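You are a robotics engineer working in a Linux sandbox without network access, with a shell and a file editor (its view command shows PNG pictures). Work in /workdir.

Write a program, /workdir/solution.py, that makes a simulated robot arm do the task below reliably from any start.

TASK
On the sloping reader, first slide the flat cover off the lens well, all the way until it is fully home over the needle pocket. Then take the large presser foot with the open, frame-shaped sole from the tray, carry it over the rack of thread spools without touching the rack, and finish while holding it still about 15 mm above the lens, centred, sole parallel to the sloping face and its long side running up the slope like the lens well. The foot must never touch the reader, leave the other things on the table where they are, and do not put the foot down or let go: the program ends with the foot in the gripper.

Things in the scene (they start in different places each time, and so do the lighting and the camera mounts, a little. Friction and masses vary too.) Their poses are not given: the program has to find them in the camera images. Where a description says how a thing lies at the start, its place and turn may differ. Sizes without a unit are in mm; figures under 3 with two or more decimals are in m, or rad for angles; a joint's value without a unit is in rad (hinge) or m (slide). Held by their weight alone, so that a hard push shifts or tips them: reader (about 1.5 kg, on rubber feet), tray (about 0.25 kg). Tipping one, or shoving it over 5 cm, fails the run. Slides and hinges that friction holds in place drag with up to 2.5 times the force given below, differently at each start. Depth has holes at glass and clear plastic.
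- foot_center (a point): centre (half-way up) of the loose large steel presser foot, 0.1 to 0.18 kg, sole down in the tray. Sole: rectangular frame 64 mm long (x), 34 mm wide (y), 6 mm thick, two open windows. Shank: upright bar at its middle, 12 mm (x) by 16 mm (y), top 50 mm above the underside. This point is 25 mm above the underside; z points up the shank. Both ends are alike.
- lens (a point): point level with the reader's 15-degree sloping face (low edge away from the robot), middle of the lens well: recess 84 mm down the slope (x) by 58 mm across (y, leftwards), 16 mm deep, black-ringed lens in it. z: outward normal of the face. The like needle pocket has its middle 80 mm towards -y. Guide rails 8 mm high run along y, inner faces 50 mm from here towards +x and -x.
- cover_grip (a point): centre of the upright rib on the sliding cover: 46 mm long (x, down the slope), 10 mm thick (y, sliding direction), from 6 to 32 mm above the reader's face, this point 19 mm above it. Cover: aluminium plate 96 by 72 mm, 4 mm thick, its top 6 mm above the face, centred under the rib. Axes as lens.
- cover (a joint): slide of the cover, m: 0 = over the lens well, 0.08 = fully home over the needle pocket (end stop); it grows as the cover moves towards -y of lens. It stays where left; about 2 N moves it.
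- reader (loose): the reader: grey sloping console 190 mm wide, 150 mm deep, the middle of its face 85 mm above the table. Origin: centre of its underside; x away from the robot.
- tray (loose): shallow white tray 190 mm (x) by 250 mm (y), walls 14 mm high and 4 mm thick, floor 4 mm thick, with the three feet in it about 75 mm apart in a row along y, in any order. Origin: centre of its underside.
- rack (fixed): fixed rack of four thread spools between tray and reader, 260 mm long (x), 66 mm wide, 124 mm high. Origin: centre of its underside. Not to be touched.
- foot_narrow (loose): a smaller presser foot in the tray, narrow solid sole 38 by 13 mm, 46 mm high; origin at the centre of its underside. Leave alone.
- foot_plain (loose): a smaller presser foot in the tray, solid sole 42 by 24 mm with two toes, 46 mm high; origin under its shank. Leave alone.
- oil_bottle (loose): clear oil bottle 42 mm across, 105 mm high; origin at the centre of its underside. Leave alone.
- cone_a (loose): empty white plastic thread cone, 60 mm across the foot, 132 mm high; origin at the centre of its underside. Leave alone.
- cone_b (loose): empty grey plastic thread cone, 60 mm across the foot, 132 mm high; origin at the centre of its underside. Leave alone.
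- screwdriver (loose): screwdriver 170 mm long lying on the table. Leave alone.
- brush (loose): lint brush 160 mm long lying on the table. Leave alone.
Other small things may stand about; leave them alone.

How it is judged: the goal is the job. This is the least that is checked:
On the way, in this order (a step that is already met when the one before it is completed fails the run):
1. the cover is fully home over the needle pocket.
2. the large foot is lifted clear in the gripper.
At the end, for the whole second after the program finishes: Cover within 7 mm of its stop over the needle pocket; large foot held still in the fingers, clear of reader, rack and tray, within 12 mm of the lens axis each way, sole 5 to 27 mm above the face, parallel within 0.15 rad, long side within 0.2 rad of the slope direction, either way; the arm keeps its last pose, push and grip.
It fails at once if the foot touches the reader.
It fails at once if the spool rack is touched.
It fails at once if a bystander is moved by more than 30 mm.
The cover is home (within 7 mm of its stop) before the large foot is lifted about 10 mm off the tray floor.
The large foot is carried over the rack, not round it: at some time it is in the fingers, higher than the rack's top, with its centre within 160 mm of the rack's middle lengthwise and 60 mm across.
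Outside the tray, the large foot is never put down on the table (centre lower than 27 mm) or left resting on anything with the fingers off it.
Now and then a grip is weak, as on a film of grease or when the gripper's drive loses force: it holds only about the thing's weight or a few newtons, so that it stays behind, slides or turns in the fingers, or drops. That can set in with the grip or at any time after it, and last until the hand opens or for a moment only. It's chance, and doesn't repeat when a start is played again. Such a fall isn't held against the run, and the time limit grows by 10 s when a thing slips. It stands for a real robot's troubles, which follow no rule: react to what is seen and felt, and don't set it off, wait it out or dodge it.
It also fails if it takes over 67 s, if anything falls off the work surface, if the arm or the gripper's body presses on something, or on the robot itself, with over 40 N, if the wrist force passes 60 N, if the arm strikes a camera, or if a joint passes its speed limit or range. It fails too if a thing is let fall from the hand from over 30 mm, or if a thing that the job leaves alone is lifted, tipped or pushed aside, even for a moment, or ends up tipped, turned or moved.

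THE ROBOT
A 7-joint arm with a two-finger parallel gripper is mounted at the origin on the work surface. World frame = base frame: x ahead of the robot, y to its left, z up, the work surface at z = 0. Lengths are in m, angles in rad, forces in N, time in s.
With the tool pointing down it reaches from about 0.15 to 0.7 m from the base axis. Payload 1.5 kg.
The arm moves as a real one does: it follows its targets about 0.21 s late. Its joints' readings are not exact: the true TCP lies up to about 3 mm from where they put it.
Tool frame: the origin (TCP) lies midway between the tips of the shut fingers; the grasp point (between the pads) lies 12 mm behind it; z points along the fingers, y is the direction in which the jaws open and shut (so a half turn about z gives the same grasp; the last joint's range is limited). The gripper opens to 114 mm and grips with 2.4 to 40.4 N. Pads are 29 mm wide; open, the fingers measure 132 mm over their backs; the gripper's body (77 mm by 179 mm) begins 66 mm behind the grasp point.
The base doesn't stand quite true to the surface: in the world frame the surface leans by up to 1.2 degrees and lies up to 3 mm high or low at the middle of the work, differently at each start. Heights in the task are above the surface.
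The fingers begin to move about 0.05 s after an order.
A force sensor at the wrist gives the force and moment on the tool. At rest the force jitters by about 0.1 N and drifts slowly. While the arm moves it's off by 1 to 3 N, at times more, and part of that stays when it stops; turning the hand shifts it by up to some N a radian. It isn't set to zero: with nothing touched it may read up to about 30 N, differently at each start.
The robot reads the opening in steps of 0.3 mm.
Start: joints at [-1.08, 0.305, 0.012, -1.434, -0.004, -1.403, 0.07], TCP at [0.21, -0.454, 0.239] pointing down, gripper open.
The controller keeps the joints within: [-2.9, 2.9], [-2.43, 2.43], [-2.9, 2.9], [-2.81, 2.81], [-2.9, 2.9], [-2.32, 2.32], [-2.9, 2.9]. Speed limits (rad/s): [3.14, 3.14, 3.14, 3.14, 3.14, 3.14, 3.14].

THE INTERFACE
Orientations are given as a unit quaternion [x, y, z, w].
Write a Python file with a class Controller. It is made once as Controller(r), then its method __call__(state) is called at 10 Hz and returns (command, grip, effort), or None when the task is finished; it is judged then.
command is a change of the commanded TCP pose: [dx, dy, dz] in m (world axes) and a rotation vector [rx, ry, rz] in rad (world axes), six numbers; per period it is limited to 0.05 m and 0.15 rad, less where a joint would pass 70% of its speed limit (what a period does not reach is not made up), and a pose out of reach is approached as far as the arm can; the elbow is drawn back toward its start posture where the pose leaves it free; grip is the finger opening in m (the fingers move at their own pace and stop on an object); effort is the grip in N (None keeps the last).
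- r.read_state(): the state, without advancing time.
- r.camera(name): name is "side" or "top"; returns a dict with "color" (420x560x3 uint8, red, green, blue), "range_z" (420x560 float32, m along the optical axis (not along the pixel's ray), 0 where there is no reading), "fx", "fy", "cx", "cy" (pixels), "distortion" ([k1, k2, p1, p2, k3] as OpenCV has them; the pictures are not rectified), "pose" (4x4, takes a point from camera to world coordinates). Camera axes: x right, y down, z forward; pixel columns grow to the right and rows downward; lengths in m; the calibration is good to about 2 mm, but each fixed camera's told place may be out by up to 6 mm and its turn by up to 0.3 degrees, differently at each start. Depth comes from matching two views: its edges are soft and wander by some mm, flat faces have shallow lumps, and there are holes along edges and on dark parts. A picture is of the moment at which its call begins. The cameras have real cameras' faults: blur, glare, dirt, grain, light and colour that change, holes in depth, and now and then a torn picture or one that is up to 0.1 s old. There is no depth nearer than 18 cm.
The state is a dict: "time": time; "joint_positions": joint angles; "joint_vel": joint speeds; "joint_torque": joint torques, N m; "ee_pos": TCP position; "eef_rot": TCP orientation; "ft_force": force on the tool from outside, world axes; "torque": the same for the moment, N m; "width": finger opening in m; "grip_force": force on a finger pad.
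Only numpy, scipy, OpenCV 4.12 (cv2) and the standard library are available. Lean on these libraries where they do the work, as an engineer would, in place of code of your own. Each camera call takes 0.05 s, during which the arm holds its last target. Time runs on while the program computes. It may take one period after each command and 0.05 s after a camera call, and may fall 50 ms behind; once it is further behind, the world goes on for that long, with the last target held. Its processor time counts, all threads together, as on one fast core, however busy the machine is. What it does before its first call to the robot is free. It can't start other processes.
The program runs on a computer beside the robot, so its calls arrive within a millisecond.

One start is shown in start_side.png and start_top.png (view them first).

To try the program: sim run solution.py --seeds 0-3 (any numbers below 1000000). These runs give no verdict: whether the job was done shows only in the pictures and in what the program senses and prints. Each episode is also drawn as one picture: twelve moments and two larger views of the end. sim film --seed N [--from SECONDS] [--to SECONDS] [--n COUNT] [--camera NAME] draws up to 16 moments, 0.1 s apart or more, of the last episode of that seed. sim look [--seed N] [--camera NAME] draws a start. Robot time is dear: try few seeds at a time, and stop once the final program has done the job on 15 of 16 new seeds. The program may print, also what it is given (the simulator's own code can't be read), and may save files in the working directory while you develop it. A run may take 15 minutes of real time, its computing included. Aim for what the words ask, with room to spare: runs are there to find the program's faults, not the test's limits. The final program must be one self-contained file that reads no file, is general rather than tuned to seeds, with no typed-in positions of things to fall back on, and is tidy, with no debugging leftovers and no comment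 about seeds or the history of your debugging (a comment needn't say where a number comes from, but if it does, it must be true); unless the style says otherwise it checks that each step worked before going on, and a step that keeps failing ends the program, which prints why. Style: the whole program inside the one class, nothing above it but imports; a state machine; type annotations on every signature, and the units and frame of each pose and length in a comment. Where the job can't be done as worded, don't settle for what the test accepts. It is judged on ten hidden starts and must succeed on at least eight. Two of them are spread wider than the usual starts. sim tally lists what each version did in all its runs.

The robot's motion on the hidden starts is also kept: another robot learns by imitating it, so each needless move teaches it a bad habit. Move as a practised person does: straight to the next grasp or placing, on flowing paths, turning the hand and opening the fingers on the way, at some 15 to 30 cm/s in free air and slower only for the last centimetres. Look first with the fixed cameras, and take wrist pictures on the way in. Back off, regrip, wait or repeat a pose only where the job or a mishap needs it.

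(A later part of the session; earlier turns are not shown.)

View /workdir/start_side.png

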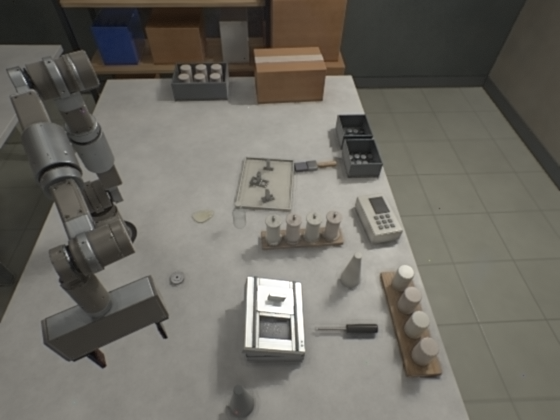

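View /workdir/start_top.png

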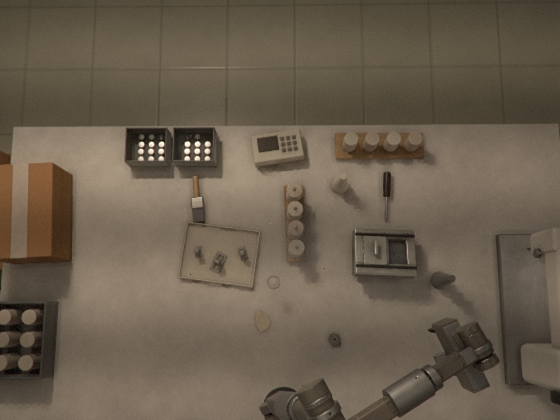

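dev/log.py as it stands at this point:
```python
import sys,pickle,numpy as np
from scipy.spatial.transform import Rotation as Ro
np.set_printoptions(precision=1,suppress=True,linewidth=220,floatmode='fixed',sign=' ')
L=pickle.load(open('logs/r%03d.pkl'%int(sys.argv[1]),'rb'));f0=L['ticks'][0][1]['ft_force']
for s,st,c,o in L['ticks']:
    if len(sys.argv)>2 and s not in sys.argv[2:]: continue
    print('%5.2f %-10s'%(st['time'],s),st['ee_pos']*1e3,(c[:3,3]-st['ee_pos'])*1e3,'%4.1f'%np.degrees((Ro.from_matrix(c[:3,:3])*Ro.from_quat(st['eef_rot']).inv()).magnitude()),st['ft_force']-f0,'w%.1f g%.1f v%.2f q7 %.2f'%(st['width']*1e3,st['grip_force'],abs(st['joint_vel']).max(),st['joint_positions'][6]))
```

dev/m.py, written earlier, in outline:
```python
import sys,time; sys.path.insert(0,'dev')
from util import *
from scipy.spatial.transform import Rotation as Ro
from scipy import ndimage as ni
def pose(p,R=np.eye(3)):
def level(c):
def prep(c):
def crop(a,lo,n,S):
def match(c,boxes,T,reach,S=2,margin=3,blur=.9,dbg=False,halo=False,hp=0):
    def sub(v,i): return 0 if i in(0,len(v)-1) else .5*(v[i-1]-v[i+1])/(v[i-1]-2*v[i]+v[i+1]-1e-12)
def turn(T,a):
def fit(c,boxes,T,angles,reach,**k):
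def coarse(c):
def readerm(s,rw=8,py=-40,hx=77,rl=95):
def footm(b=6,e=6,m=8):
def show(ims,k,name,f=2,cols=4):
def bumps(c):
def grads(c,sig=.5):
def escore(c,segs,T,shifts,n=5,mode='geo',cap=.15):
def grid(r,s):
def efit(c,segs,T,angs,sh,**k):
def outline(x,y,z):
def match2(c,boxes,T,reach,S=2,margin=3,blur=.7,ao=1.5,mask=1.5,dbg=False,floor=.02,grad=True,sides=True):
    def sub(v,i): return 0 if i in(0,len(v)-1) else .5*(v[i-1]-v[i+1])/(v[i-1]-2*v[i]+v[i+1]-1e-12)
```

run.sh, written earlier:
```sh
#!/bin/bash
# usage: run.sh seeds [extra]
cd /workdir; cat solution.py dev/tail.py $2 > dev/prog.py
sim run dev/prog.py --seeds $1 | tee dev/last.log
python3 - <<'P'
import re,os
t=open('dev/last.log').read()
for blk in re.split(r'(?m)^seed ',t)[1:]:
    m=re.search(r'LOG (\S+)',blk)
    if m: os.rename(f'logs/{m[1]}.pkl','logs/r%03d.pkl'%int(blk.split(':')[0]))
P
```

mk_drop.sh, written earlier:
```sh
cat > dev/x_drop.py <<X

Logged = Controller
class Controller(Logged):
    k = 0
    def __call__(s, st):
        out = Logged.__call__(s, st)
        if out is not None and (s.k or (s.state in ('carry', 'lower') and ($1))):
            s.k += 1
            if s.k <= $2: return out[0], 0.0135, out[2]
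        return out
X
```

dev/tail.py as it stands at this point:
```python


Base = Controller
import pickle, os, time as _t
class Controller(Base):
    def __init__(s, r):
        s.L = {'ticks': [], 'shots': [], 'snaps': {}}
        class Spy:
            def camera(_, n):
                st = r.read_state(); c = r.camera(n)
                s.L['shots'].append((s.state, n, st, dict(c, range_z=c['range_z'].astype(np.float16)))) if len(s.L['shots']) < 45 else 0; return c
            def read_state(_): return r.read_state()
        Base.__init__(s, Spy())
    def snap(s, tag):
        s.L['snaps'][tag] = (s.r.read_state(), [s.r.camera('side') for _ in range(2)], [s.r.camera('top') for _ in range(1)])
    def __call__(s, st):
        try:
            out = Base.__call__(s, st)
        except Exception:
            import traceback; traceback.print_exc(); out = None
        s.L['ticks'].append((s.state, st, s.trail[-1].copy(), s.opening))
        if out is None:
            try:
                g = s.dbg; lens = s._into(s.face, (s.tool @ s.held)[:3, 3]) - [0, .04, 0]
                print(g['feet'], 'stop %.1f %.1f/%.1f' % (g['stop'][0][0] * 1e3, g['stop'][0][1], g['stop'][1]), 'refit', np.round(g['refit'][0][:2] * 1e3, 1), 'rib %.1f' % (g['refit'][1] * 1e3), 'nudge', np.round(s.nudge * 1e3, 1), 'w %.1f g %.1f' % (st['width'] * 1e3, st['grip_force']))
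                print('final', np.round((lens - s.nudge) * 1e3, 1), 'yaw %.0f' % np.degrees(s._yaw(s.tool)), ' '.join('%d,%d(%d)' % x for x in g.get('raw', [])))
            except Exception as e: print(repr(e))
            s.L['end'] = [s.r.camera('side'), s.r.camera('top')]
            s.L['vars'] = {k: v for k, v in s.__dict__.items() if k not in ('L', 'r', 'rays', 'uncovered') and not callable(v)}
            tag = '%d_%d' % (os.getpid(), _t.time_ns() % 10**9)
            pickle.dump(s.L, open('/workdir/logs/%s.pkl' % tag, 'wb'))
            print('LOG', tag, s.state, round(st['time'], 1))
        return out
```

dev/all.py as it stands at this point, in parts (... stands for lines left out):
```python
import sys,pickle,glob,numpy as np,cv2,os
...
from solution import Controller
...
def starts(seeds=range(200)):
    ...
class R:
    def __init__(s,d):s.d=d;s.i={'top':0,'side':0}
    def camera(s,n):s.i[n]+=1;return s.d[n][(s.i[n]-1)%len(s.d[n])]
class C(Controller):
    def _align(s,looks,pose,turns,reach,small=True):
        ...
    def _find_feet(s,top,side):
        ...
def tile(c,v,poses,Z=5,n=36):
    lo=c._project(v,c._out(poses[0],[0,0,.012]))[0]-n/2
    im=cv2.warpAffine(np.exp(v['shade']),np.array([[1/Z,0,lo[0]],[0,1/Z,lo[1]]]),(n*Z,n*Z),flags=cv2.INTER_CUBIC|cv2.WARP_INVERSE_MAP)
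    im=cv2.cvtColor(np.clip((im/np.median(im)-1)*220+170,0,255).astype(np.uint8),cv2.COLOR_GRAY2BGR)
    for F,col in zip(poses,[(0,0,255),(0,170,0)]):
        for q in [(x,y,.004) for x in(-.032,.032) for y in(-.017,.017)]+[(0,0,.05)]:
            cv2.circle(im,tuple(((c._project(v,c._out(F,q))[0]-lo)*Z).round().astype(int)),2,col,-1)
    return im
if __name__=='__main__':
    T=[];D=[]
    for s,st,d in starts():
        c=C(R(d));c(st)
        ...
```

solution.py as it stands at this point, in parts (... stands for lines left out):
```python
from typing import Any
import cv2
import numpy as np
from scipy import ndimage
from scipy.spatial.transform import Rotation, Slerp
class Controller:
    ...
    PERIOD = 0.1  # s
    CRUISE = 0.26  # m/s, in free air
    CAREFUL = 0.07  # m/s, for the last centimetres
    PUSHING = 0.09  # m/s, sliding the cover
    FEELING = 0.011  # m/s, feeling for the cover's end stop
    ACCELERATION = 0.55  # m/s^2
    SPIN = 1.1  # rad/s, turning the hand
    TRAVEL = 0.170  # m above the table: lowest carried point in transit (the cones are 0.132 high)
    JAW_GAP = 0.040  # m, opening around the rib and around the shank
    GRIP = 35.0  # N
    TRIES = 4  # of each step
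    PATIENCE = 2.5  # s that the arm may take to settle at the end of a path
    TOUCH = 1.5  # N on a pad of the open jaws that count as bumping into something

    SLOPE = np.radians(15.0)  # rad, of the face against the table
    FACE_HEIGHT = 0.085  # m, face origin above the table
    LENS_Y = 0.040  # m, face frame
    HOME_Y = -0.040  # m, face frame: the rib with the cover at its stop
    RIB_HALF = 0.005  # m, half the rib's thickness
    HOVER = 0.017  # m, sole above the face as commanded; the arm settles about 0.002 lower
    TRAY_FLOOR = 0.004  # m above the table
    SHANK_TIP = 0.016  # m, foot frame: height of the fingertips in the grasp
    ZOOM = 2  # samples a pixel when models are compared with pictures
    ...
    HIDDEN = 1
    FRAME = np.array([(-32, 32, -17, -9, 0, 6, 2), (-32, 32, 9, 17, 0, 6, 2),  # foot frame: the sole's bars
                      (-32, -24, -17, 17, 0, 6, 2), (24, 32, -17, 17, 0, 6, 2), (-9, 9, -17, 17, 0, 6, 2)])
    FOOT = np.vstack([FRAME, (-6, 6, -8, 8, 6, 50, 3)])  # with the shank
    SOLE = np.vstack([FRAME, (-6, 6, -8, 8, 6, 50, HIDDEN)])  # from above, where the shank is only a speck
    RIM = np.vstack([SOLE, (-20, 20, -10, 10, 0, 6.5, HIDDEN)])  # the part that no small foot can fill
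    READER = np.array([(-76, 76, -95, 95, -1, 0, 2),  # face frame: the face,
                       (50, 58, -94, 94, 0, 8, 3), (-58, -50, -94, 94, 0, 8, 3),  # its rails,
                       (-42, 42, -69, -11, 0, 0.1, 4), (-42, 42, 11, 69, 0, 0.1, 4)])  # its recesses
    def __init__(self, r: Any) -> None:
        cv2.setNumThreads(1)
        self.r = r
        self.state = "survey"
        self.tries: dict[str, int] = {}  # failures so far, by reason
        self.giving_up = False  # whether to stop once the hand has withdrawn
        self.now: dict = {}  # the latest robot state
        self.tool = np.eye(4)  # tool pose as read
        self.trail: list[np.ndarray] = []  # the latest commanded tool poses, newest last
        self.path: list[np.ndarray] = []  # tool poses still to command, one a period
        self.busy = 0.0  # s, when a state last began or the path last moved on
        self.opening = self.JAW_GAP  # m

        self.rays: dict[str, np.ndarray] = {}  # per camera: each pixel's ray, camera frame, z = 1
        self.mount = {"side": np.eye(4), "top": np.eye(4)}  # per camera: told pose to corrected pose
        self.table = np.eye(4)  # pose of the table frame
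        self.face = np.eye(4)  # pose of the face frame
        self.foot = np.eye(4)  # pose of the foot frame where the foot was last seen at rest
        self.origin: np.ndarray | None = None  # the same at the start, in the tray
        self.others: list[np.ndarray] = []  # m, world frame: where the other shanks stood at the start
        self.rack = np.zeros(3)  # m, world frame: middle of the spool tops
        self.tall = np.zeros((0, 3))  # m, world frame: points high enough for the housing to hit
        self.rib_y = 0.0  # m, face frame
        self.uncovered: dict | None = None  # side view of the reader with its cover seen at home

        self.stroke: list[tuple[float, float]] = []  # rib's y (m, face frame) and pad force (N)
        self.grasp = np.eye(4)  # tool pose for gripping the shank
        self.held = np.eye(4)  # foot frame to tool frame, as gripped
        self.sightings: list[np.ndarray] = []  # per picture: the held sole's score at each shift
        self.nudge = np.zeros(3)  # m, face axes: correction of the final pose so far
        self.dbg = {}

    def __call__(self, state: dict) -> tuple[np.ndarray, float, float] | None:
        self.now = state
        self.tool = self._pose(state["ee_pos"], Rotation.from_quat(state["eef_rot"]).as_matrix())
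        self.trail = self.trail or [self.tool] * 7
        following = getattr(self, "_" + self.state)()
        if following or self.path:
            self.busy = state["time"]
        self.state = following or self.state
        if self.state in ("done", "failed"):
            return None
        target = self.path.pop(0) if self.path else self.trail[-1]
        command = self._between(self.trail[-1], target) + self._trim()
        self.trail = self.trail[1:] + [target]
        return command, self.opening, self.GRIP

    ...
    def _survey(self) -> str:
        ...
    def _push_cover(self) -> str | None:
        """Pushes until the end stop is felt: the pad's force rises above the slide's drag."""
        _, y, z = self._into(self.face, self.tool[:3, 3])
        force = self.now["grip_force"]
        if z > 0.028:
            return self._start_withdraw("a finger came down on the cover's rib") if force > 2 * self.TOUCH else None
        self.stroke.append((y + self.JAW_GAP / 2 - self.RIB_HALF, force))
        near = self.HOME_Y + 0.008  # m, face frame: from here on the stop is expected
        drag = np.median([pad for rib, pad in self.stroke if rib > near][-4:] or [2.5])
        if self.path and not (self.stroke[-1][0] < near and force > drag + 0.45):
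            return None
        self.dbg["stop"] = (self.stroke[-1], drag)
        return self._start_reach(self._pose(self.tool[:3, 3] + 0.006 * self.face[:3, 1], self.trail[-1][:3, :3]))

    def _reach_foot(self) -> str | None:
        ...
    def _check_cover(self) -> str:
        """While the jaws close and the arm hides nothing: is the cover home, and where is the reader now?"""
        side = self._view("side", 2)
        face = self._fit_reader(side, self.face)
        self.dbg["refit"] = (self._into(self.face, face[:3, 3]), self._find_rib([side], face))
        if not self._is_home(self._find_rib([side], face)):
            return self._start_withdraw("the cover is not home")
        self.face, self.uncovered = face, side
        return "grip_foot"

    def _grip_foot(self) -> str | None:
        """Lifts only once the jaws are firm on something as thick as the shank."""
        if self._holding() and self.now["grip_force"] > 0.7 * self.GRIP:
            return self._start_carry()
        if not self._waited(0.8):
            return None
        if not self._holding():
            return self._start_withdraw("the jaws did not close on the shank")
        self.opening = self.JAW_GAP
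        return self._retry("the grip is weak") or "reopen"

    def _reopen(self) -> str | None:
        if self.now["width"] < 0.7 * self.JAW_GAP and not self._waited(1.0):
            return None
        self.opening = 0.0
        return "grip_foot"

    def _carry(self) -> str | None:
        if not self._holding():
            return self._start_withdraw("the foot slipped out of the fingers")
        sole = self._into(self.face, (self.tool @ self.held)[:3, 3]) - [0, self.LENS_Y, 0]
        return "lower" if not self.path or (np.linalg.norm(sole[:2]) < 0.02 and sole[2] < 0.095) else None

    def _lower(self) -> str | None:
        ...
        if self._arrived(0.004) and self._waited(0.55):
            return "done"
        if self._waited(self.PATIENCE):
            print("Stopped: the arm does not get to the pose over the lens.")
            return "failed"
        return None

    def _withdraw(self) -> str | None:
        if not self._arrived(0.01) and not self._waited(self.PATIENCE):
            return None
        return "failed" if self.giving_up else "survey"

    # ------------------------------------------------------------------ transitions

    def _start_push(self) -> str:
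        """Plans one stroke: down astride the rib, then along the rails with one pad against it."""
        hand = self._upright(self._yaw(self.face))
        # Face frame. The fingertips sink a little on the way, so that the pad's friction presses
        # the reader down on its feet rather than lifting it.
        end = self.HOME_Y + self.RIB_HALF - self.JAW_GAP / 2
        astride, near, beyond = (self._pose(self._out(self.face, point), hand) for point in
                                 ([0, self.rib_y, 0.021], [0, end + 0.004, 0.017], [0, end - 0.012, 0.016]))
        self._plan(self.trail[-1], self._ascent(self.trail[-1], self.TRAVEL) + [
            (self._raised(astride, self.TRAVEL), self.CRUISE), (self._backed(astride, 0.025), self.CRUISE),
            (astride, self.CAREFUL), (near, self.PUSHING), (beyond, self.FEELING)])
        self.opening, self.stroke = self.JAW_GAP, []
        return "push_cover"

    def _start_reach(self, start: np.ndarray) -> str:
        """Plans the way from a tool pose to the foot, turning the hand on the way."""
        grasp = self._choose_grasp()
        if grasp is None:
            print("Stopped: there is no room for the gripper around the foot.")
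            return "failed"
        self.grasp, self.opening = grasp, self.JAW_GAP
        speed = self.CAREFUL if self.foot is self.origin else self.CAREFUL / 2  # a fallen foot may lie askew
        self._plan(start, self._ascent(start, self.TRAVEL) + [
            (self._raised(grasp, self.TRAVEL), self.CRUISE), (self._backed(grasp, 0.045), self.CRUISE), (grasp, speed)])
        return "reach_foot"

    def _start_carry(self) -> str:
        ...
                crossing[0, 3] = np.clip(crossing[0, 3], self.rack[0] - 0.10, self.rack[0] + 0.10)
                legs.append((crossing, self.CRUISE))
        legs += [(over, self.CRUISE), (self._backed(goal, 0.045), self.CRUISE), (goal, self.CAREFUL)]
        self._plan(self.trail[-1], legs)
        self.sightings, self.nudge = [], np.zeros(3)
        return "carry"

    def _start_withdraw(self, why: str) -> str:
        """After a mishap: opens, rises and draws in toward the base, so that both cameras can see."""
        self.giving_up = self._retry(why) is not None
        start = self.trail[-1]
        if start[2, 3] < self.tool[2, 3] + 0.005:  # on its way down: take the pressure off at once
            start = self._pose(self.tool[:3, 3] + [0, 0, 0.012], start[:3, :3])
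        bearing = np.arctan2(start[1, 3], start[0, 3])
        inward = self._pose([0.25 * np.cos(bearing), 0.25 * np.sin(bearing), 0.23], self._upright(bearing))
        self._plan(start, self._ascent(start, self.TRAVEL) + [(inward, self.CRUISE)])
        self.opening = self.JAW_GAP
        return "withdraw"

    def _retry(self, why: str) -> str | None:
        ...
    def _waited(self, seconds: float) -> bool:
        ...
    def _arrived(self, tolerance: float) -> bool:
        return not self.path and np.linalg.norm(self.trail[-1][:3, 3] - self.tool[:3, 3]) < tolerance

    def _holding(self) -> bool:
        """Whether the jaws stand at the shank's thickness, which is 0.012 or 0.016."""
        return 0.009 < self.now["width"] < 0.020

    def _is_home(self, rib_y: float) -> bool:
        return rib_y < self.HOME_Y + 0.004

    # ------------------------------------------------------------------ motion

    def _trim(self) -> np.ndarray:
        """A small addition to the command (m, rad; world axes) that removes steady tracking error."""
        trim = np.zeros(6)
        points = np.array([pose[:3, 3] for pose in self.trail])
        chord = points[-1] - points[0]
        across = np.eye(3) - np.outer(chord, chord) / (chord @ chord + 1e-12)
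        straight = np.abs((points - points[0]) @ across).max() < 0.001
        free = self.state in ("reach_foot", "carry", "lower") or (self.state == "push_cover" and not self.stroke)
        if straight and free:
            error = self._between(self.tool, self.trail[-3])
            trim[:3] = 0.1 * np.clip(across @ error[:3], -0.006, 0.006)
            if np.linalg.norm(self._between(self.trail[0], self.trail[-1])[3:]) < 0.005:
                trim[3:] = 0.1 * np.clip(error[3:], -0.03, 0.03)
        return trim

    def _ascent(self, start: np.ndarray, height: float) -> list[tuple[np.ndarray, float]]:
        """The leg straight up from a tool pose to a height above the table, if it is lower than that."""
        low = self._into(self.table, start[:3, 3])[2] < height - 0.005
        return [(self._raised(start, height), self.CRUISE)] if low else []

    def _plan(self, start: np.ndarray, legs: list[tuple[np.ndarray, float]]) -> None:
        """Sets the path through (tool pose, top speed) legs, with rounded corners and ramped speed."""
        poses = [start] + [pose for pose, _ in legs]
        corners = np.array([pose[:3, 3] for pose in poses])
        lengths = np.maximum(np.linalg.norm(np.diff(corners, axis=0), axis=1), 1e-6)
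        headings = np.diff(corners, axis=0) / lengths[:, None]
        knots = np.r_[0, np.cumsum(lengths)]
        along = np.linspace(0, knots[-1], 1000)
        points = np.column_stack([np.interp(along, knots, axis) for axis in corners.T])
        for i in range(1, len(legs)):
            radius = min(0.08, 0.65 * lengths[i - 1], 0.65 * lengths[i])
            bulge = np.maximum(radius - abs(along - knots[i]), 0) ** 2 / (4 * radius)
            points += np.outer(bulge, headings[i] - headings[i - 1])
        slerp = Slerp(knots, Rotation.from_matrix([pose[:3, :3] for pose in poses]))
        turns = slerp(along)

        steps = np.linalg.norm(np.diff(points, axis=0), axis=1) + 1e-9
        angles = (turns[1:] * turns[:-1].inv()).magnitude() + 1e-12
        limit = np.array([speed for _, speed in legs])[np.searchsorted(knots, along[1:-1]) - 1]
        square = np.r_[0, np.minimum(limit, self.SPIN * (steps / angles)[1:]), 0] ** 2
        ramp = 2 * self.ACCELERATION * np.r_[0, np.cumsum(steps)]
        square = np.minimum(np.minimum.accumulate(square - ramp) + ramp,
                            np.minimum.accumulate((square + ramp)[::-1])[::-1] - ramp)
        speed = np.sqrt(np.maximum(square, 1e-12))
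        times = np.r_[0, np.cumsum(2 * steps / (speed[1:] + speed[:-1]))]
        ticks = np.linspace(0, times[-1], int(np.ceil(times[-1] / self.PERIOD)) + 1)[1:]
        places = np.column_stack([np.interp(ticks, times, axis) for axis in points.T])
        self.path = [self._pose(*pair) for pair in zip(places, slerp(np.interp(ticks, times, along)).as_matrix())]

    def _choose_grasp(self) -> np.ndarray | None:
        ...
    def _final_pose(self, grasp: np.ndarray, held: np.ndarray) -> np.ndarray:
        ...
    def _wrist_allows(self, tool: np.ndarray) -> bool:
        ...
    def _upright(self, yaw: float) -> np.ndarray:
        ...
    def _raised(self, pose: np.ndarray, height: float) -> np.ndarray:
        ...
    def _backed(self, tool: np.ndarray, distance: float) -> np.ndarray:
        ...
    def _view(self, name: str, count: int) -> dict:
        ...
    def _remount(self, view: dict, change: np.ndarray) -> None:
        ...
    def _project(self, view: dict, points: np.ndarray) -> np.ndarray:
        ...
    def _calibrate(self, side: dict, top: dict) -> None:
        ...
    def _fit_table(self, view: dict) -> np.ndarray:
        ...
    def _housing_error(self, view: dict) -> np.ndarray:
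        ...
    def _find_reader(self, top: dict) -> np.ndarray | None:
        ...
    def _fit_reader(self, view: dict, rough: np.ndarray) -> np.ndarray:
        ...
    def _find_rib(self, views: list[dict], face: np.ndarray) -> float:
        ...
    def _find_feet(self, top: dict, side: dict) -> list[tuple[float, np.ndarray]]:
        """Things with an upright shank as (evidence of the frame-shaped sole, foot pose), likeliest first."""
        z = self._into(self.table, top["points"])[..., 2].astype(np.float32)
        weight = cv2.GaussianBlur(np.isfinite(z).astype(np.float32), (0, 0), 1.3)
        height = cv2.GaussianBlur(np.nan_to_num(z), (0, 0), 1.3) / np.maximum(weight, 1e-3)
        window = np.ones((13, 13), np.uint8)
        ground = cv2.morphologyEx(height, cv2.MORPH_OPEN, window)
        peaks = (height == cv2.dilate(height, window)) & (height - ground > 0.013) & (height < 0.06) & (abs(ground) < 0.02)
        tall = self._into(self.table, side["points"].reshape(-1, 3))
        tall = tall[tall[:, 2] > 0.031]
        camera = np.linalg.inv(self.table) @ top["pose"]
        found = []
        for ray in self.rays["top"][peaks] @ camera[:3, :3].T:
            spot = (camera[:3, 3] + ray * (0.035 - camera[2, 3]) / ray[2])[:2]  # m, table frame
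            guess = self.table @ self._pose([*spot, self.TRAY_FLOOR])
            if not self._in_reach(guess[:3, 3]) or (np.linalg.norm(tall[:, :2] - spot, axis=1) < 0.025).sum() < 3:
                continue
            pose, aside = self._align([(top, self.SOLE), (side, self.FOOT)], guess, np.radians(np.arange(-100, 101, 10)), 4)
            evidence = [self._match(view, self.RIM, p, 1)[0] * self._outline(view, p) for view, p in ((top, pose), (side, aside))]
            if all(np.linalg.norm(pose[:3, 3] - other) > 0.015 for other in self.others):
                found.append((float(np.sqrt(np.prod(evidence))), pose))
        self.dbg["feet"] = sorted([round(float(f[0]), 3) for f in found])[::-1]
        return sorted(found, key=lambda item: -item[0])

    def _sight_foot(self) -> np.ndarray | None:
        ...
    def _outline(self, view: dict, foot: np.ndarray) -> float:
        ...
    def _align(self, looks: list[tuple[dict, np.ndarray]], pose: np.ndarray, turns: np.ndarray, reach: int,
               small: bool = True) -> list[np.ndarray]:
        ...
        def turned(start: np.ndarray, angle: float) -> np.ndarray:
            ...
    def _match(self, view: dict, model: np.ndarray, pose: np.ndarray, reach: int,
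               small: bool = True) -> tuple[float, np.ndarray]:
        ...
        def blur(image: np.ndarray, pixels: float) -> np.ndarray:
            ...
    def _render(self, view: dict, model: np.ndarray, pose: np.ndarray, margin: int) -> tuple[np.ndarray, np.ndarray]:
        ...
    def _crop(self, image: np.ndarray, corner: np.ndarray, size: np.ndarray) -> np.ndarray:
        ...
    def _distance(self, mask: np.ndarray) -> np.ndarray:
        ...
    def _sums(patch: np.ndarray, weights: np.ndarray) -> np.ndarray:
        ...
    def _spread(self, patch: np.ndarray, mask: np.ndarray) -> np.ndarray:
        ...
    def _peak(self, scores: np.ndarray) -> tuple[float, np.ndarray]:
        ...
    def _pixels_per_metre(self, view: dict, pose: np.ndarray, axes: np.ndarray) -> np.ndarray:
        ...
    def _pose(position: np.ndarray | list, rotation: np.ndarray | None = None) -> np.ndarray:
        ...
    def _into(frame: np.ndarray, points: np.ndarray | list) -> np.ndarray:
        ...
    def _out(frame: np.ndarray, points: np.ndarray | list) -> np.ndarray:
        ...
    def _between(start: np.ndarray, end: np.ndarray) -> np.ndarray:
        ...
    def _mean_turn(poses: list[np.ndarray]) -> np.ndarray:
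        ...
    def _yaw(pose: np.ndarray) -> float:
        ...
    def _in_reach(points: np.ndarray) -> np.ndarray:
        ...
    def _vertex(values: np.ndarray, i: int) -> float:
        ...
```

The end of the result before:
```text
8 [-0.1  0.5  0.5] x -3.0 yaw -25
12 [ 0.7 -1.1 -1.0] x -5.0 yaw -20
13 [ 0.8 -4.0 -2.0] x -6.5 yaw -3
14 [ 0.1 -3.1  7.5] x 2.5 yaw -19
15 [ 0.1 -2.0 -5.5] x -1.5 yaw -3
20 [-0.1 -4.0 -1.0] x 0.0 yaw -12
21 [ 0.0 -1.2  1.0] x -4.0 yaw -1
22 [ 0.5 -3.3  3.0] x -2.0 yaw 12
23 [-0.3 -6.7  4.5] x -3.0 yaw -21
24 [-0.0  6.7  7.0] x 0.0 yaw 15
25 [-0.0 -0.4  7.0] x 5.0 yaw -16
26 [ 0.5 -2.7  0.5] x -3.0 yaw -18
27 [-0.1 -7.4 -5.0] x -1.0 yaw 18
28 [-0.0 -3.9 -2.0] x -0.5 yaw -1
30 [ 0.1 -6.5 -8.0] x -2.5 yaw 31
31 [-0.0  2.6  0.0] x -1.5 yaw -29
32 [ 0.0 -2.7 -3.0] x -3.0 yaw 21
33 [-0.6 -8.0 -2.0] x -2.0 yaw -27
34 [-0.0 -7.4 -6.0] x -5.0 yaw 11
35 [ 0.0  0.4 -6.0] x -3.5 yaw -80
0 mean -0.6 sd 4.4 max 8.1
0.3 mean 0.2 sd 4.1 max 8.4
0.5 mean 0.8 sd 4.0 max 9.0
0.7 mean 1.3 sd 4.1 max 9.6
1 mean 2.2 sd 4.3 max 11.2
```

```bash
cd /workdir && cp solution.py dev/sol_v15.py && python3 - <<'E'
import re
s=open('solution.py').read()
def rep(a,b,n=1):
    global s
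    assert s.count(a)==n,(a,s.count(a))
    s=s.replace(a,b)
rep('''    JAW_GAP = 0.040  # m, opening around the rib and around the shank
    GRIP = 35.0  # N
''','''    RIB_GAP = 0.040  # m, opening of the jaws astride the rib
    SHANK_GAP = 0.052  # m, opening of the jaws around the shank
    GRIP = 35.0  # N
    LIGHT = 10.0  # N, a grip that holds the foot but lets it be pushed along the pads
''')
rep('''        self.opening = self.JAW_GAP  # m
''','''        self.opening = self.RIB_GAP  # m
        self.effort = self.GRIP  # N
''')
rep('''        self.dbg = {}
''','')
rep("return command, self.opening, self.GRIP","return command, self.opening, self.effort")
rep("self.stroke.append((y + self.JAW_GAP / 2","self.stroke.append((y + self.RIB_GAP / 2")
rep('''        self.dbg["stop"] = (self.stroke[-1], drag)
''','')
rep('''        self.dbg["refit"] = (self._into(self.face, face[:3, 3]), self._find_rib([side], face))
''','')
rep('''        if self._holding() and self.now["grip_force"] > 0.7 * self.GRIP:
''','''        if self._holding() and self._firm():
''')
rep('''        self.opening = self.JAW_GAP
        return self._retry("the grip is weak") or "reopen"

    def _reopen(self) -> str | None:
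        if self.now["width"] < 0.7 * self.JAW_GAP and not self._waited(1.0):
            return None
        self.opening = 0.0
        return "grip_foot"

    def _carry(self) -> str | None:
        if not self._holding():
            return self._start_withdraw("the foot slipped out of the fingers")
''','''        return self._retry("the grip is weak") or "reopen"

    def _reopen(self) -> str | None:
        """Lets go of the standing foot, to grip it afresh."""
        opened = self.now["width"] > 0.5 * self.SHANK_GAP or self._waited(1.0)
        self.opening, self.effort = 0.0 if opened else 0.7 * self.SHANK_GAP, self.GRIP
        return "grip_foot" if opened else None

    def _carry(self) -> str | None:
        if mishap := self._watch_grip():
            return mishap
''')
rep('''        if not self._holding():
            return self._start_withdraw("the foot slipped out of the fingers")
        offset = self._sight_foot()
''','''        if mishap := self._watch_grip():
            return mishap
        offset = self._sight_foot()
''')
rep('''    def _withdraw(self) -> str | None:
''','''    def _set_back(self) -> str | None:
        """Stands a weakly held foot where it came from. If it has slid, the floor pushes it back up the pads."""
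        if not self._holding():
            return self._start_withdraw("the foot slipped out of the fingers")
        if np.linalg.norm(self.tool[:3, 3] - self.grasp[:3, 3]) < 0.028:
            self.effort = self.LIGHT
        if self._arrived(0.004):
            return "reopen"
        return self._start_withdraw("the foot does not go back in its place") if self._waited(self.PATIENCE) else None

    def _withdraw(self) -> str | None:
''')
rep("end = self.HOME_Y + self.RIB_HALF - self.JAW_GAP / 2","end = self.HOME_Y + self.RIB_HALF - self.RIB_GAP / 2")
rep("self.opening, self.stroke = self.JAW_GAP, []","self.opening, self.stroke = self.RIB_GAP, []")
rep('''        self.grasp, self.opening = grasp, self.JAW_GAP
        speed = self.CAREFUL if self.foot is self.origin else self.CAREFUL / 2  # a fallen foot may lie askew
        self._plan(start, self._ascent(start, self.TRAVEL) + [
            (self._raised(grasp, self.TRAVEL), self.CRUISE), (self._backed(grasp, 0.045), self.CRUISE), (grasp, speed)])
        return "reach_foot"
''','''        self.grasp, self.opening = grasp, self.SHANK_GAP
        speed = self.CAREFUL if self.foot is self.origin else self.CAREFUL / 2  # a fallen foot may lie askew
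        self._plan(start, self._approach(start, self.TRAVEL, speed))
        return "reach_foot"
''')
rep('''    def _start_withdraw(self, why: str) -> str:
''','''    def _watch_grip(self) -> str | None:
        """While carrying: starts the remedy if the foot is gone or the grip has gone weak."""
        if not self._holding():
            return self._start_withdraw("the foot slipped out of the fingers")
        if self._firm():
            return None
        self._plan(self.trail[-1], self._approach(self.trail[-1], self.TRAVEL + self.SHANK_TIP, self.CAREFUL / 2))
        return self._retry("the grip is weak") or "set_back"

    def _start_withdraw(self, why: str) -> str:
''')
rep('''        self.opening = self.JAW_GAP
        return "withdraw"
''','''        self.opening, self.effort = self.SHANK_GAP, self.GRIP
        return "withdraw"
''')
rep('''    def _is_home(self''','''    def _firm(self) -> bool:
        return self.now["grip_force"] > 0.7 * self.GRIP

    def _is_home(self''')
rep('''    def _plan(self, start''','''    def _approach(self, start: np.ndarray, height: float, speed: float) -> list[tuple[np.ndarray, float]]:
        """Legs from a tool pose to the grasp: across at a height above the table, then down, at last slowly."""
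        x, y, z = self._into(self.grasp, start[:3, 3])
        across = self._ascent(start, height) + [(self._raised(self.grasp, height), self.CRUISE)]
        down = [(self._backed(self.grasp, 0.045), self.CRUISE), (self.grasp, speed)]
        if np.hypot(x, y) > 0.01:
            return across + down
        return down if -z > 0.05 else down[1:]

    def _plan(self, start''')
rep('''        self.dbg["feet"] = sorted([round(float(f[0]), 3) for f in found])[::-1]
''','')
s=re.sub(r'        self\.dbg\.setdefault\("raw".*\n','',s)
rep('''            pose, aside = self._align([(top, self.SOLE), (side, self.FOOT)], guess, np.radians(np.arange(-100, 101, 10)), 4)
            evidence = [self._match(view, self.RIM, p, 1)[0] * self._outline(view, p) for view, p in ((top, pose), (side, aside))]
''','''            turns = np.radians(np.arange(-100, 101, 10))
            fits = self._align([(top, self.SOLE), (side, self.FOOT)], guess, turns, 4)
            evidence = [self._match(view, self.RIM, fit, 1)[0] * self._outline(view, fit)
                        for view, fit in zip((top, side), fits)]
            # Shadows can draw the fit from above aside; the side camera is at its best across its view (x).
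            pose = self._pose(fits[0][:3, 3] + [0.75, 0.5, 0.5] * (fits[1] - fits[0])[:3, 3], fits[0][:3, :3])
''')
assert 'dbg' not in s and 'JAW_GAP' not in s
open('solution.py','w').write(s)

t=open('dev/tail.py').read()
t=t.replace("        Base.__init__(s, Spy())\n","""        Base.__init__(s, Spy()); s.dbg = {}
    def _find_feet(s, top, side):
        f = Base._find_feet(s, top, side); s.dbg['feet'] = [round(float(x[0]), 3) for x in f]; return f
    def _check_cover(s):
        old = s.face; o = Base._check_cover(s); s.dbg['refit'] = (s._into(old, s.face[:3, 3]), s._find_rib([s.uncovered], s.face) if s.uncovered else 9); return o
    def _sight_foot(s):
        o = Base._sight_foot(s)
        if o is not None: s.dbg.setdefault('seen', []).append(tuple(np.round(o * 1e3)))
        return o
""")
t=t.replace("'stop %.1f %.1f/%.1f' % (g['stop'][0][0] * 1e3, g['stop'][0][1], g['stop'][1])","'stop %.1f %.1f' % (s.stroke[-1][0] * 1e3, s.stroke[-1][1])").replace("g = s.dbg;","g = s.dbg; g.setdefault('refit', (np.zeros(3), 0));").replace("'%d,%d(%d)' % x for x in g.get('raw', [])","'%d,%d,%d' % x for x in g.get('seen', [])")
open('dev/tail.py','w').write(t)
E
cat dev/mk_drop.sh dev/x_sag12.py; awk 'length>120{print FILENAME": "FNR": "length}' solution.py
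```

```text
cat > dev/x_drop.py <<X

Logged = Controller
class Controller(Logged):
    k = 0
    def __call__(s, st):
        out = Logged.__call__(s, st)
        if out is not None and (s.k or (s.state in ('carry', 'lower') and ($1))):
            s.k += 1
            if s.k <= $2: return out[0], 0.0135, out[2]
        return out
X

Controller.SHANK_TIP = 0.016 + 0.012
solution.py: 508: 125
solution.py: 529: 123
solution.py: 579: 130
```

```bash
cd /workdir && python3 - <<'E'
s=open('solution.py').read()
def rep(a,b,n=1):
    global s
    assert s.count(a)==n,(a,s.count(a))
    s=s.replace(a,b)
rep('''        opened = self.now["width"] > 0.5 * self.SHANK_GAP or self._waited(1.0)
        self.opening, self.effort = 0.0 if opened else 0.7 * self.SHANK_GAP, self.GRIP
        return "grip_foot" if opened else None
''','''        if self.now["width"] < 0.5 * self.SHANK_GAP and not self._waited(1.0):
            self.opening = self.SHANK_GAP
            return None
        self.opening, self.effort = 0.0, self.GRIP
        return "grip_foot"
''')
rep('''        free = self.state in ("reach_foot", "carry", "lower") or (self.state == "push_cover" and not self.stroke)
''','''        free = self.state != "withdraw" and not self.stroke and self.state not in ("survey", "grip_foot")
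''') if 0 else 0
rep('''        free = self.state in ("reach_foot", "carry", "lower") or (self.state == "push_cover" and not self.stroke)
''','''        free = self.state in ("reach_foot", "carry", "lower", "set_back") or not self.stroke
''') if 0 else 0
rep('''        free = self.state in ("reach_foot", "carry", "lower") or (self.state == "push_cover" and not self.stroke)
''','''        free = self.state in ("reach_foot", "carry", "lower", "set_back")
        free = free or (self.state == "push_cover" and not self.stroke)
''')
open('solution.py','w').write(s)
E
cat > dev/x_weak.py <<'X'

Logged = Controller
class Controller(Logged):
    # emulated weak drive; case chosen by a counter file
    def __init__(s, r):
        Logged.__init__(s, r); s.k = 0; s.case = int(open('/workdir/dev/case').read())
        if s.case == 2: s.SHANK_TIP = 0.030
    def __call__(s, st):
        out = Logged.__call__(s, st)
        if out is None: return out
        if s.k == 0 and s.state in ('carry', 'lower'):
            s.t0 = getattr(s, 't0', st['time'])
            if st['time'] - s.t0 > (0.05, 2.2, 3.5)[s.case]:
                s.k = 1
                if s.case == 2: s.grasp = s._backed(s.grasp, -0.014); s.SHANK_TIP = 0.016; s.t1 = st['time']
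        if s.k == 1 and (st['width'] > 0.02 or (s.case == 2 and st['time'] > s.t1 + 0.25)): s.k = 2
        return (out[0], out[1], 3.0) if s.k == 1 else out
X
for c in 0 1 2; do echo $c > dev/case; dev/run.sh $((36+c)) dev/x_weak.py | grep -v drawn; done
```

```text
seed 36: ran (17.1 s, 0.85 s of it while the program computed)
  peaks (forces smoothed over 0.04 s; joint_speed as a share of its limit): {'wrist_N': 6.82, 'joint_speed': 0.24}
  printed:
    Trying again: the grip is weak.
    [0.137, 0.018, 0.006] stop -39.3 3.0 refit [ 0.2 -0.7] rib -37.4 nudge [ 3.  -6.7  0. ] w 11.8 g 35.0
    final [-1.5 -0.2 14.2] yaw 84 -1,7,0 -2,7,0 -3,7,0 -3,7,0 -3,7,0 -2,7,0 -1,7,0 0,7,0 0,7,0
    LOG 28170_898146405 done 15.7
1 run
seed 37: ran (22.15 s, 0.7 s of it while the program computed)
  peaks (forces smoothed over 0.04 s; joint_speed as a share of its limit): {'wrist_N': 7.38, 'joint_speed': 0.3}
  printed:
    Trying again: the grip is weak.
    [0.094, 0.014, 0.012] stop -41.3 2.8 refit [ 0.  -0.2] rib -40.0 nudge [3.  3.9 0. ] w 11.8 g 35.0
    final [-1.   0.2 14.4] yaw -87 -1,-1,0 -2,-2,0 -3,-3,0 -3,-4,0 -3,-4,0 -3,-3,0 -3,1,0 -3,2,0 -3,2,0
    LOG 29964_357896344 done 20.7
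1 run
seed 38: ran (23.65 s, 0.55 s of it while the program computed)
  peaks (forces smoothed over 0.04 s; joint_speed as a share of its limit): {'wrist_N': 19.48, 'joint_speed': 0.42}
  printed:
    Trying again: the grip is weak.
    [0.072, 0.031, 0.013] stop -42.6 3.0 refit [0.1 0. ] rib -40.5 nudge [0.1 1.  0. ] w 11.8 g 35.0
    final [-0.8 -0.1 14.4] yaw -89 0,-3,0 -1,-3,0 -1,-3,0 -1,-3,0 0,-2,0 0,-1,0 0,-1,0 0,-1,0 0,-1,0 0,-1,0 0,-1,0 0,-1,0 0,-1,0
    LOG 31825_150040438 done 22.2
1 run
```

```bash
cd /workdir && python3 dev/log.py 36 set_back reopen grip_foot check_cover| cut -c1-130; echo; python3 dev/log.py 38 set_back reopen grip_foot | tail -36| cut -c1-130; cat dev/ends.py; python3 dev/ends.py 36 37 38; sim tally | tail -3
```

View /workdir/pics/a.png

```text
 9.10 check_cover [ 545.2  344.3   25.1] [ 0.6  0.8 -1.9]  0.2 [ 0.8  2.6 -0.7] w52.0 g0.0 v0.08 q7 -0.12
 9.20 grip_foot  [ 544.4  345.9   22.3] [ 1.3 -0.7  0.9]  0.1 [ 0.7  2.1 -0.2] w49.7 g0.0 v0.05 q7 -0.12
 9.40 grip_foot  [ 544.8  344.7   20.6] [ 0.9  0.4  2.6]  0.2 [ 0.5  2.4 -0.0] w28.6 g0.0 v0.05 q7 -0.12
 9.50 grip_foot  [ 544.8  344.2   20.3] [ 1.0  0.9  2.9]  0.2 [ 0.6  2.6 -0.2] w17.4 g0.0 v0.05 q7 -0.13
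 9.80 set_back   [ 543.9  343.5   20.2] [  2.0   1.6  11.8]  0.3 [ 0.7  2.9 -1.7] w11.8 g3.0 v0.09 q7 -0.13
 9.90 set_back   [ 542.7  342.3   21.9] [ 3.1  2.8  6.8]  0.7 [ 0.3  2.2 -2.1] w11.8 g3.0 v0.10 q7 -0.14
10.00 set_back   [ 543.4  342.7   23.4] [ 2.3  2.4  1.9]  0.7 [ 0.4  2.2 -1.9] w11.8 g3.0 v0.04 q7 -0.14
10.10 set_back   [ 545.2  344.2   23.9] [ 0.5  0.9 -0.7]  0.3 [ 0.9  2.3 -1.9] w11.8 g3.0 v0.08 q7 -0.14
10.20 reopen     [ 545.6  344.5   23.9] [ 0.1  0.6 -0.7]  0.1 [ 0.6  2.3 -2.0] w11.8 g3.0 v0.05 q7 -0.14
10.30 reopen     [ 546.5  345.0   23.9] [-0.8  0.2 -0.7]  0.2 [ 0.8  2.5 -1.8] w11.8 g3.0 v0.06 q7 -0.15
10.40 reopen     [ 547.5  345.6   24.1] [-1.8 -0.4 -1.0]  0.4 [ 0.7  2.6  0.3] w14.5 g0.0 v0.04 q7 -0.15
10.50 reopen     [ 548.0  346.0   24.1] [-2.3 -0.9 -0.9]  0.5 [ 0.6  2.4  0.1] w24.3 g0.0 v0.04 q7 -0.15
10.60 grip_foot  [ 547.7  345.8   23.4] [-2.0 -0.7 -0.2]  0.5 [ 0.4  2.6 -0.0] w35.2 g0.0 v0.03 q7 -0.15
10.70 grip_foot  [ 547.2  345.6   22.3] [-1.5 -0.4  0.9]  0.4 [ 0.7  2.7  0.1] w41.8 g0.0 v0.03 q7 -0.15
10.80 grip_foot  [ 546.7  345.3   21.4] [-1.0 -0.2  1.8]  0.3 [ 0.5  2.4 -0.2] w33.6 g0.0 v0.03 q7 -0.16
10.90 grip_foot  [ 546.3  345.0   20.7] [-0.6  0.1  2.5]  0.2 [ 0.7  2.5 -0.1] w22.4 g0.0 v0.03 q7 -0.16

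14.25 set_back   [446.0 -76.8 186.4] [-11.6  79.8  -2.4]  2.1 [ 0.1 -1.0 -0.7] w11.8 g35.0 v0.49 q7 1.45
14.35 set_back   [442.5 -51.3 185.9] [-11.6  79.8  -2.3]  2.1 [ 0.7 -0.2 -1.3] w11.8 g35.0 v0.51 q7 1.50
14.45 set_back   [438.9 -25.9 185.4] [-11.6  79.8  -2.2]  2.1 [-0.1 -1.2 -1.5] w11.8 g35.0 v0.53 q7 1.56
14.55 set_back   [435.4  -0.4 184.9] [-11.6  79.8  -2.0]  2.1 [-0.1 -0.2 -2.0] w11.8 g35.0 v0.55 q7 1.61
14.65 set_back   [ 431.9   25.0  184.4] [-11.6  79.7  -3.0]  2.2 [-0.2 -1.0 -1.7] w11.8 g35.0 v0.57 q7 1.67
14.75 set_back   [ 428.3   50.9  183.9] [-11.3  78.3  -9.5]  2.3 [ 0.6 -0.2 -1.4] w11.8 g35.0 v0.58 q7 1.72
14.85 set_back   [ 424.8   76.3  182.9] [-10.5  72.9 -24.1]  2.4 [-0.4  1.0 -1.1] w11.8 g35.0 v0.59 q7 1.78
14.95 set_back   [ 421.6  101.3  179.4] [ -8.6  59.5 -43.3]  1.5 [-0.5  0.3 -1.5] w11.8 g35.0 v0.58 q7 1.84
15.05 set_back   [ 418.4  124.5  171.8] [ -5.7  40.2 -60.5]  0.5 [-0.4  0.3 -0.9] w11.8 g35.0 v0.51 q7 1.90
15.15 set_back   [ 415.1  145.4  157.9] [ -2.1  19.3 -67.6]  0.3 [-1.2  2.4 -1.0] w11.8 g35.0 v0.57 q7 1.94
15.25 set_back   [ 414.7  156.5  138.0] [ -1.5   8.0 -63.4]  0.7 [ 0.5 -0.5 -1.6] w11.8 g35.0 v0.57 q7 1.97
15.35 set_back   [ 413.4  163.6  116.4] [ -0.0   0.8 -52.0]  0.7 [-0.4  0.2 -1.9] w11.8 g35.0 v0.55 q7 1.99
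15.45 set_back   [ 413.2  165.9   97.2] [  0.2  -1.5 -37.8]  0.7 [-0.1  0.1 -1.9] w11.8 g35.0 v0.46 q7 2.00
15.55 set_back   [ 413.2  165.6   82.1] [  0.2  -1.2 -26.1]  0.6 [-0.1 -0.2 -2.3] w11.8 g35.0 v0.33 q7 2.00
15.65 set_back   [ 413.1  163.9   71.3] [  0.3   0.4 -18.8]  0.5 [-0.7 -0.9 -1.6] w11.8 g35.0 v0.21 q7 2.00
15.75 set_back   [ 412.4  164.0   62.8] [  1.1   0.2 -13.8]  0.3 [-0.1  0.1 -1.4] w11.8 g35.0 v0.19 q7 2.00
15.85 set_back   [ 412.1  163.9   56.5] [  1.4   0.3 -10.9]  0.2 [-0.1  0.0 -1.2] w11.8 g35.0 v0.12 q7 2.00
15.95 set_back   [ 411.8  163.8   51.4] [ 1.8  0.3 -9.2]  0.2 [-0.3 -0.3 -0.9] w11.8 g35.0 v0.11 q7 2.00
16.05 set_back   [ 411.8  163.8   47.0] [ 1.9  0.3 -8.3]  0.1 [-0.3 -0.3 -0.6] w11.8 g35.0 v0.10 q7 2.00
16.15 set_back   [ 411.8  163.8   43.1] [ 1.9  0.2 -7.8]  0.1 [-0.0 -0.2 -1.2] w11.8 g35.0 v0.09 q7 2.00
16.25 set_back   [ 411.9  163.8   39.4] [ 1.8  0.2 -7.6]  0.1 [-0.3 -0.5 -1.0] w11.8 g10.0 v0.09 q7 2.00
16.35 set_back   [ 412.1  163.8   35.8] [ 1.7  0.1 -7.5]  0.0 [ 0.0 -0.6 -1.7] w11.8 g10.0 v0.09 q7 2.00
16.45 set_back   [ 412.3  163.8   32.3] [ 1.5  0.1 -7.4]  0.0 [ 0.2  0.0 -0.9] w11.8 g10.0 v0.09 q7 1.99
16.55 set_back   [ 412.6  163.8   28.8] [ 1.3  0.1 -7.4]  0.0 [ 0.3 -0.0 -0.7] w11.8 g10.0 v0.09 q7 1.99
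16.65 set_back   [ 412.9  163.8   26.5] [ 1.0  0.0 -8.5]  0.1 [-2.1  0.5 11.4] w11.8 g10.0 v0.05 q7 1.99
16.75 set_back   [ 412.9  163.9   25.4] [ 1.1 -0.1 -9.7]  0.1 [-4.5 -1.0 18.6] w11.8 g10.0 v0.05 q7 1.99
16.85 set_back   [ 414.0  164.5   22.8] [-0.1 -0.7 -7.2]  0.2 [-4.4 -0.7 19.7] w11.8 g10.0 v0.08 q7 1.99
16.95 set_back   [ 414.0  164.8   19.9] [-0.1 -1.0 -4.3]  0.2 [-4.3 -0.7 19.2] w11.8 g10.0 v0.06 q7 1.99
17.05 reopen     [ 414.1  164.9   18.2] [-0.1 -1.1 -2.6]  0.2 [-4.5 -0.7 19.2] w11.8 g10.0 v0.03 q7 1.99
17.15 reopen     [ 414.0  165.0   17.4] [-0.1 -1.2 -1.8]  0.2 [-4.3 -0.8 19.1] w11.8 g10.0 v0.03 q7 1.98
17.25 reopen     [ 416.3  166.6   14.7] [-2.3 -2.8  0.9]  0.7 [ 1.0  1.6 -1.7] w14.5 g0.0 v0.23 q7 1.98
17.35 reopen     [ 414.2  163.4   13.1] [-0.2  0.4  2.5]  0.1 [ 0.5 -0.4 -0.7] w24.3 g0.0 v0.10 q7 1.98
17.45 grip_foot  [ 413.4  163.3   12.4] [ 0.6  0.5  3.3]  0.1 [-0.2  0.1  0.1] w35.2 g0.0 v0.04 q7 1.98
17.55 grip_foot  [ 413.4  163.4   12.1] [ 0.6  0.4  3.5]  0.1 [-0.1 -0.1 -0.0] w41.8 g0.0 v0.03 q7 1.98
17.65 grip_foot  [ 412.9  163.2   12.0] [ 1.0  0.6  3.7]  0.1 [-0.2 -0.2 -0.1] w33.6 g0.0 v0.03 q7 1.97
17.75 grip_foot  [ 412.6  163.0   11.9] [ 1.4  0.8  3.7]  0.1 [-0.2 -0.0 -0.1] w22.4 g0.0 v0.03 q7 1.97
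import sys,pickle,numpy as np,cv2
sys.path.insert(0,'dev')
from m import *
ims=[]
for s in map(int,sys.argv[1:]):
    L=pickle.load(open('logs/r%03d.pkl'%s,'rb'));V=L['vars'];c=dict(L['end'][0]);c['pose']=V['mount']['side']@c['pose'];F=V['face']
    lo=proj(c,F[:3,3]+F[:3,1]*.02)-[45,50];im=cv2.warpAffine(c['color'][...,::-1].copy(),np.array([[.25,0,lo[0]],[0,.25,lo[1]]]),(360,360),flags=cv2.INTER_CUBIC|cv2.WARP_INVERSE_MAP)
    im=np.clip(im/np.median(im)*110,0,255).astype(np.uint8)
    for q in [(x,.04+y,.022) for x in(-.032,.032) for y in(-.017,.017)]:
        cv2.circle(im,tuple(((proj(c,F[:3,3]+F[:3,:3]@q)-lo)*4).round().astype(int)),2,(0,0,255),-1)
    cv2.putText(im,str(s),(5,25),0,.8,(0,255,255),2);ims.append(im)
while len(ims)%4:ims.append(ims[0]*0)
cv2.imwrite('pics/a.png',np.vstack([np.hstack(ims[i:i+4]) for i in range(0,len(ims),4)]))
version 15, dev/prog.py: 8 runs, on seeds 28-35; peak wrist force 10 N, highest fall 0 mm, largest shift of a thing to be left alone 0 mm
version 16, dev/prog.py: 3 runs, on seeds 36-38; peak wrist force 20 N, highest fall 1 mm, largest shift of a thing to be left alone 0 mm
The program as it stands hasn't run.
```

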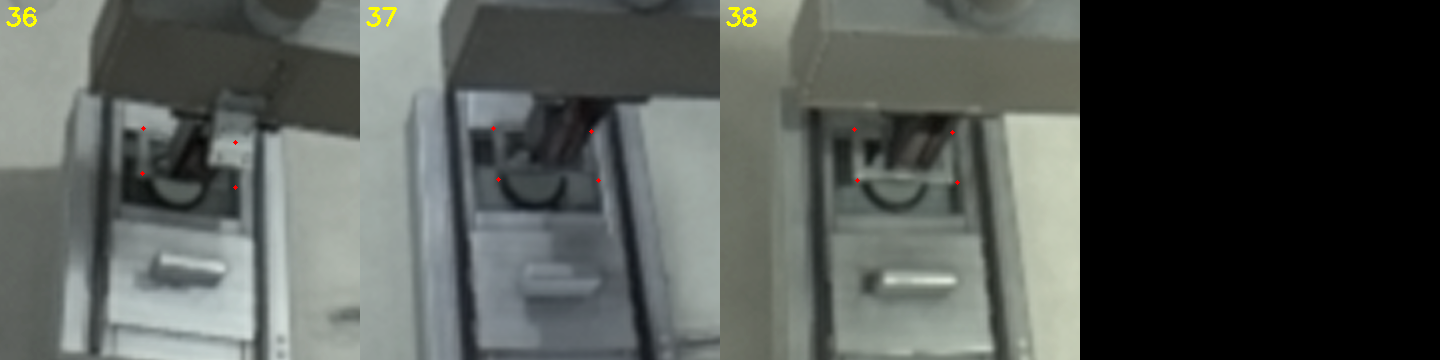

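```bash
cd /workdir && cat > dev/zoom.py <<'E'
import sys,pickle,numpy as np,cv2
sys.path.insert(0,'dev')
from m import *
ims=[]
for s in map(int,sys.argv[1:]):
    L=pickle.load(open('logs/r%03d.pkl'%s,'rb'));V=L['vars'];F=V['face'];row=[]
    for k,n in enumerate(('side','top')):
        c=dict(L['end'][k]);c['pose']=V['mount'][n]@c['pose'];Z=9
        lo=proj(c,F[:3,3]+F[:3,1]*.04+F[:3,2]*.01)-30;im=cv2.warpAffine(c['color'][...,::-1].copy(),np.array([[1/Z,0,lo[0]],[0,1/Z,lo[1]]]),(540,540),flags=cv2.INTER_CUBIC|cv2.WARP_INVERSE_MAP)
        im=np.clip((im/np.percentile(im,85))**.7*240,0,255).astype(np.uint8)
        for q in [(x,.04+y,.021) for x in(-.032,.032) for y in(-.017,.017)]:
            cv2.circle(im,tuple(((proj(c,F[:3,3]+F[:3,:3]@q)-lo)*Z).round().astype(int)),3,(0,0,255),-1)
        row.append(im)
    ims.append(np.hstack(row))
cv2.imwrite('pics/a.png',np.vstack(ims))
E
python3 dev/zoom.py 36 37; sed -i 's/^        c=C(R(d));c(st)$/        c=C(R(d));c(st)/' dev/all.py; python3 - <<'E'
import sys;sys.path.insert(0,'dev')
from all import *
for s,st,d in starts([36,37,38]):
    c=C(R(d));c(st);g,(a,b)=min(c.al,key=lambda x:np.linalg.norm(x[1][0][:3,3]-c.foot[:3,3]));print(s,(b-a)[:2,3]*1e3,np.degrees(c._yaw(a)))
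E
```

View /workdir/pics/a.png

```text
36 [ 1.8 -2.4] -41.473861268115954
37 [-1.0 -1.2] 37.32489223121035
38 [ 2.8 -6.6] 4.360206629736555
```

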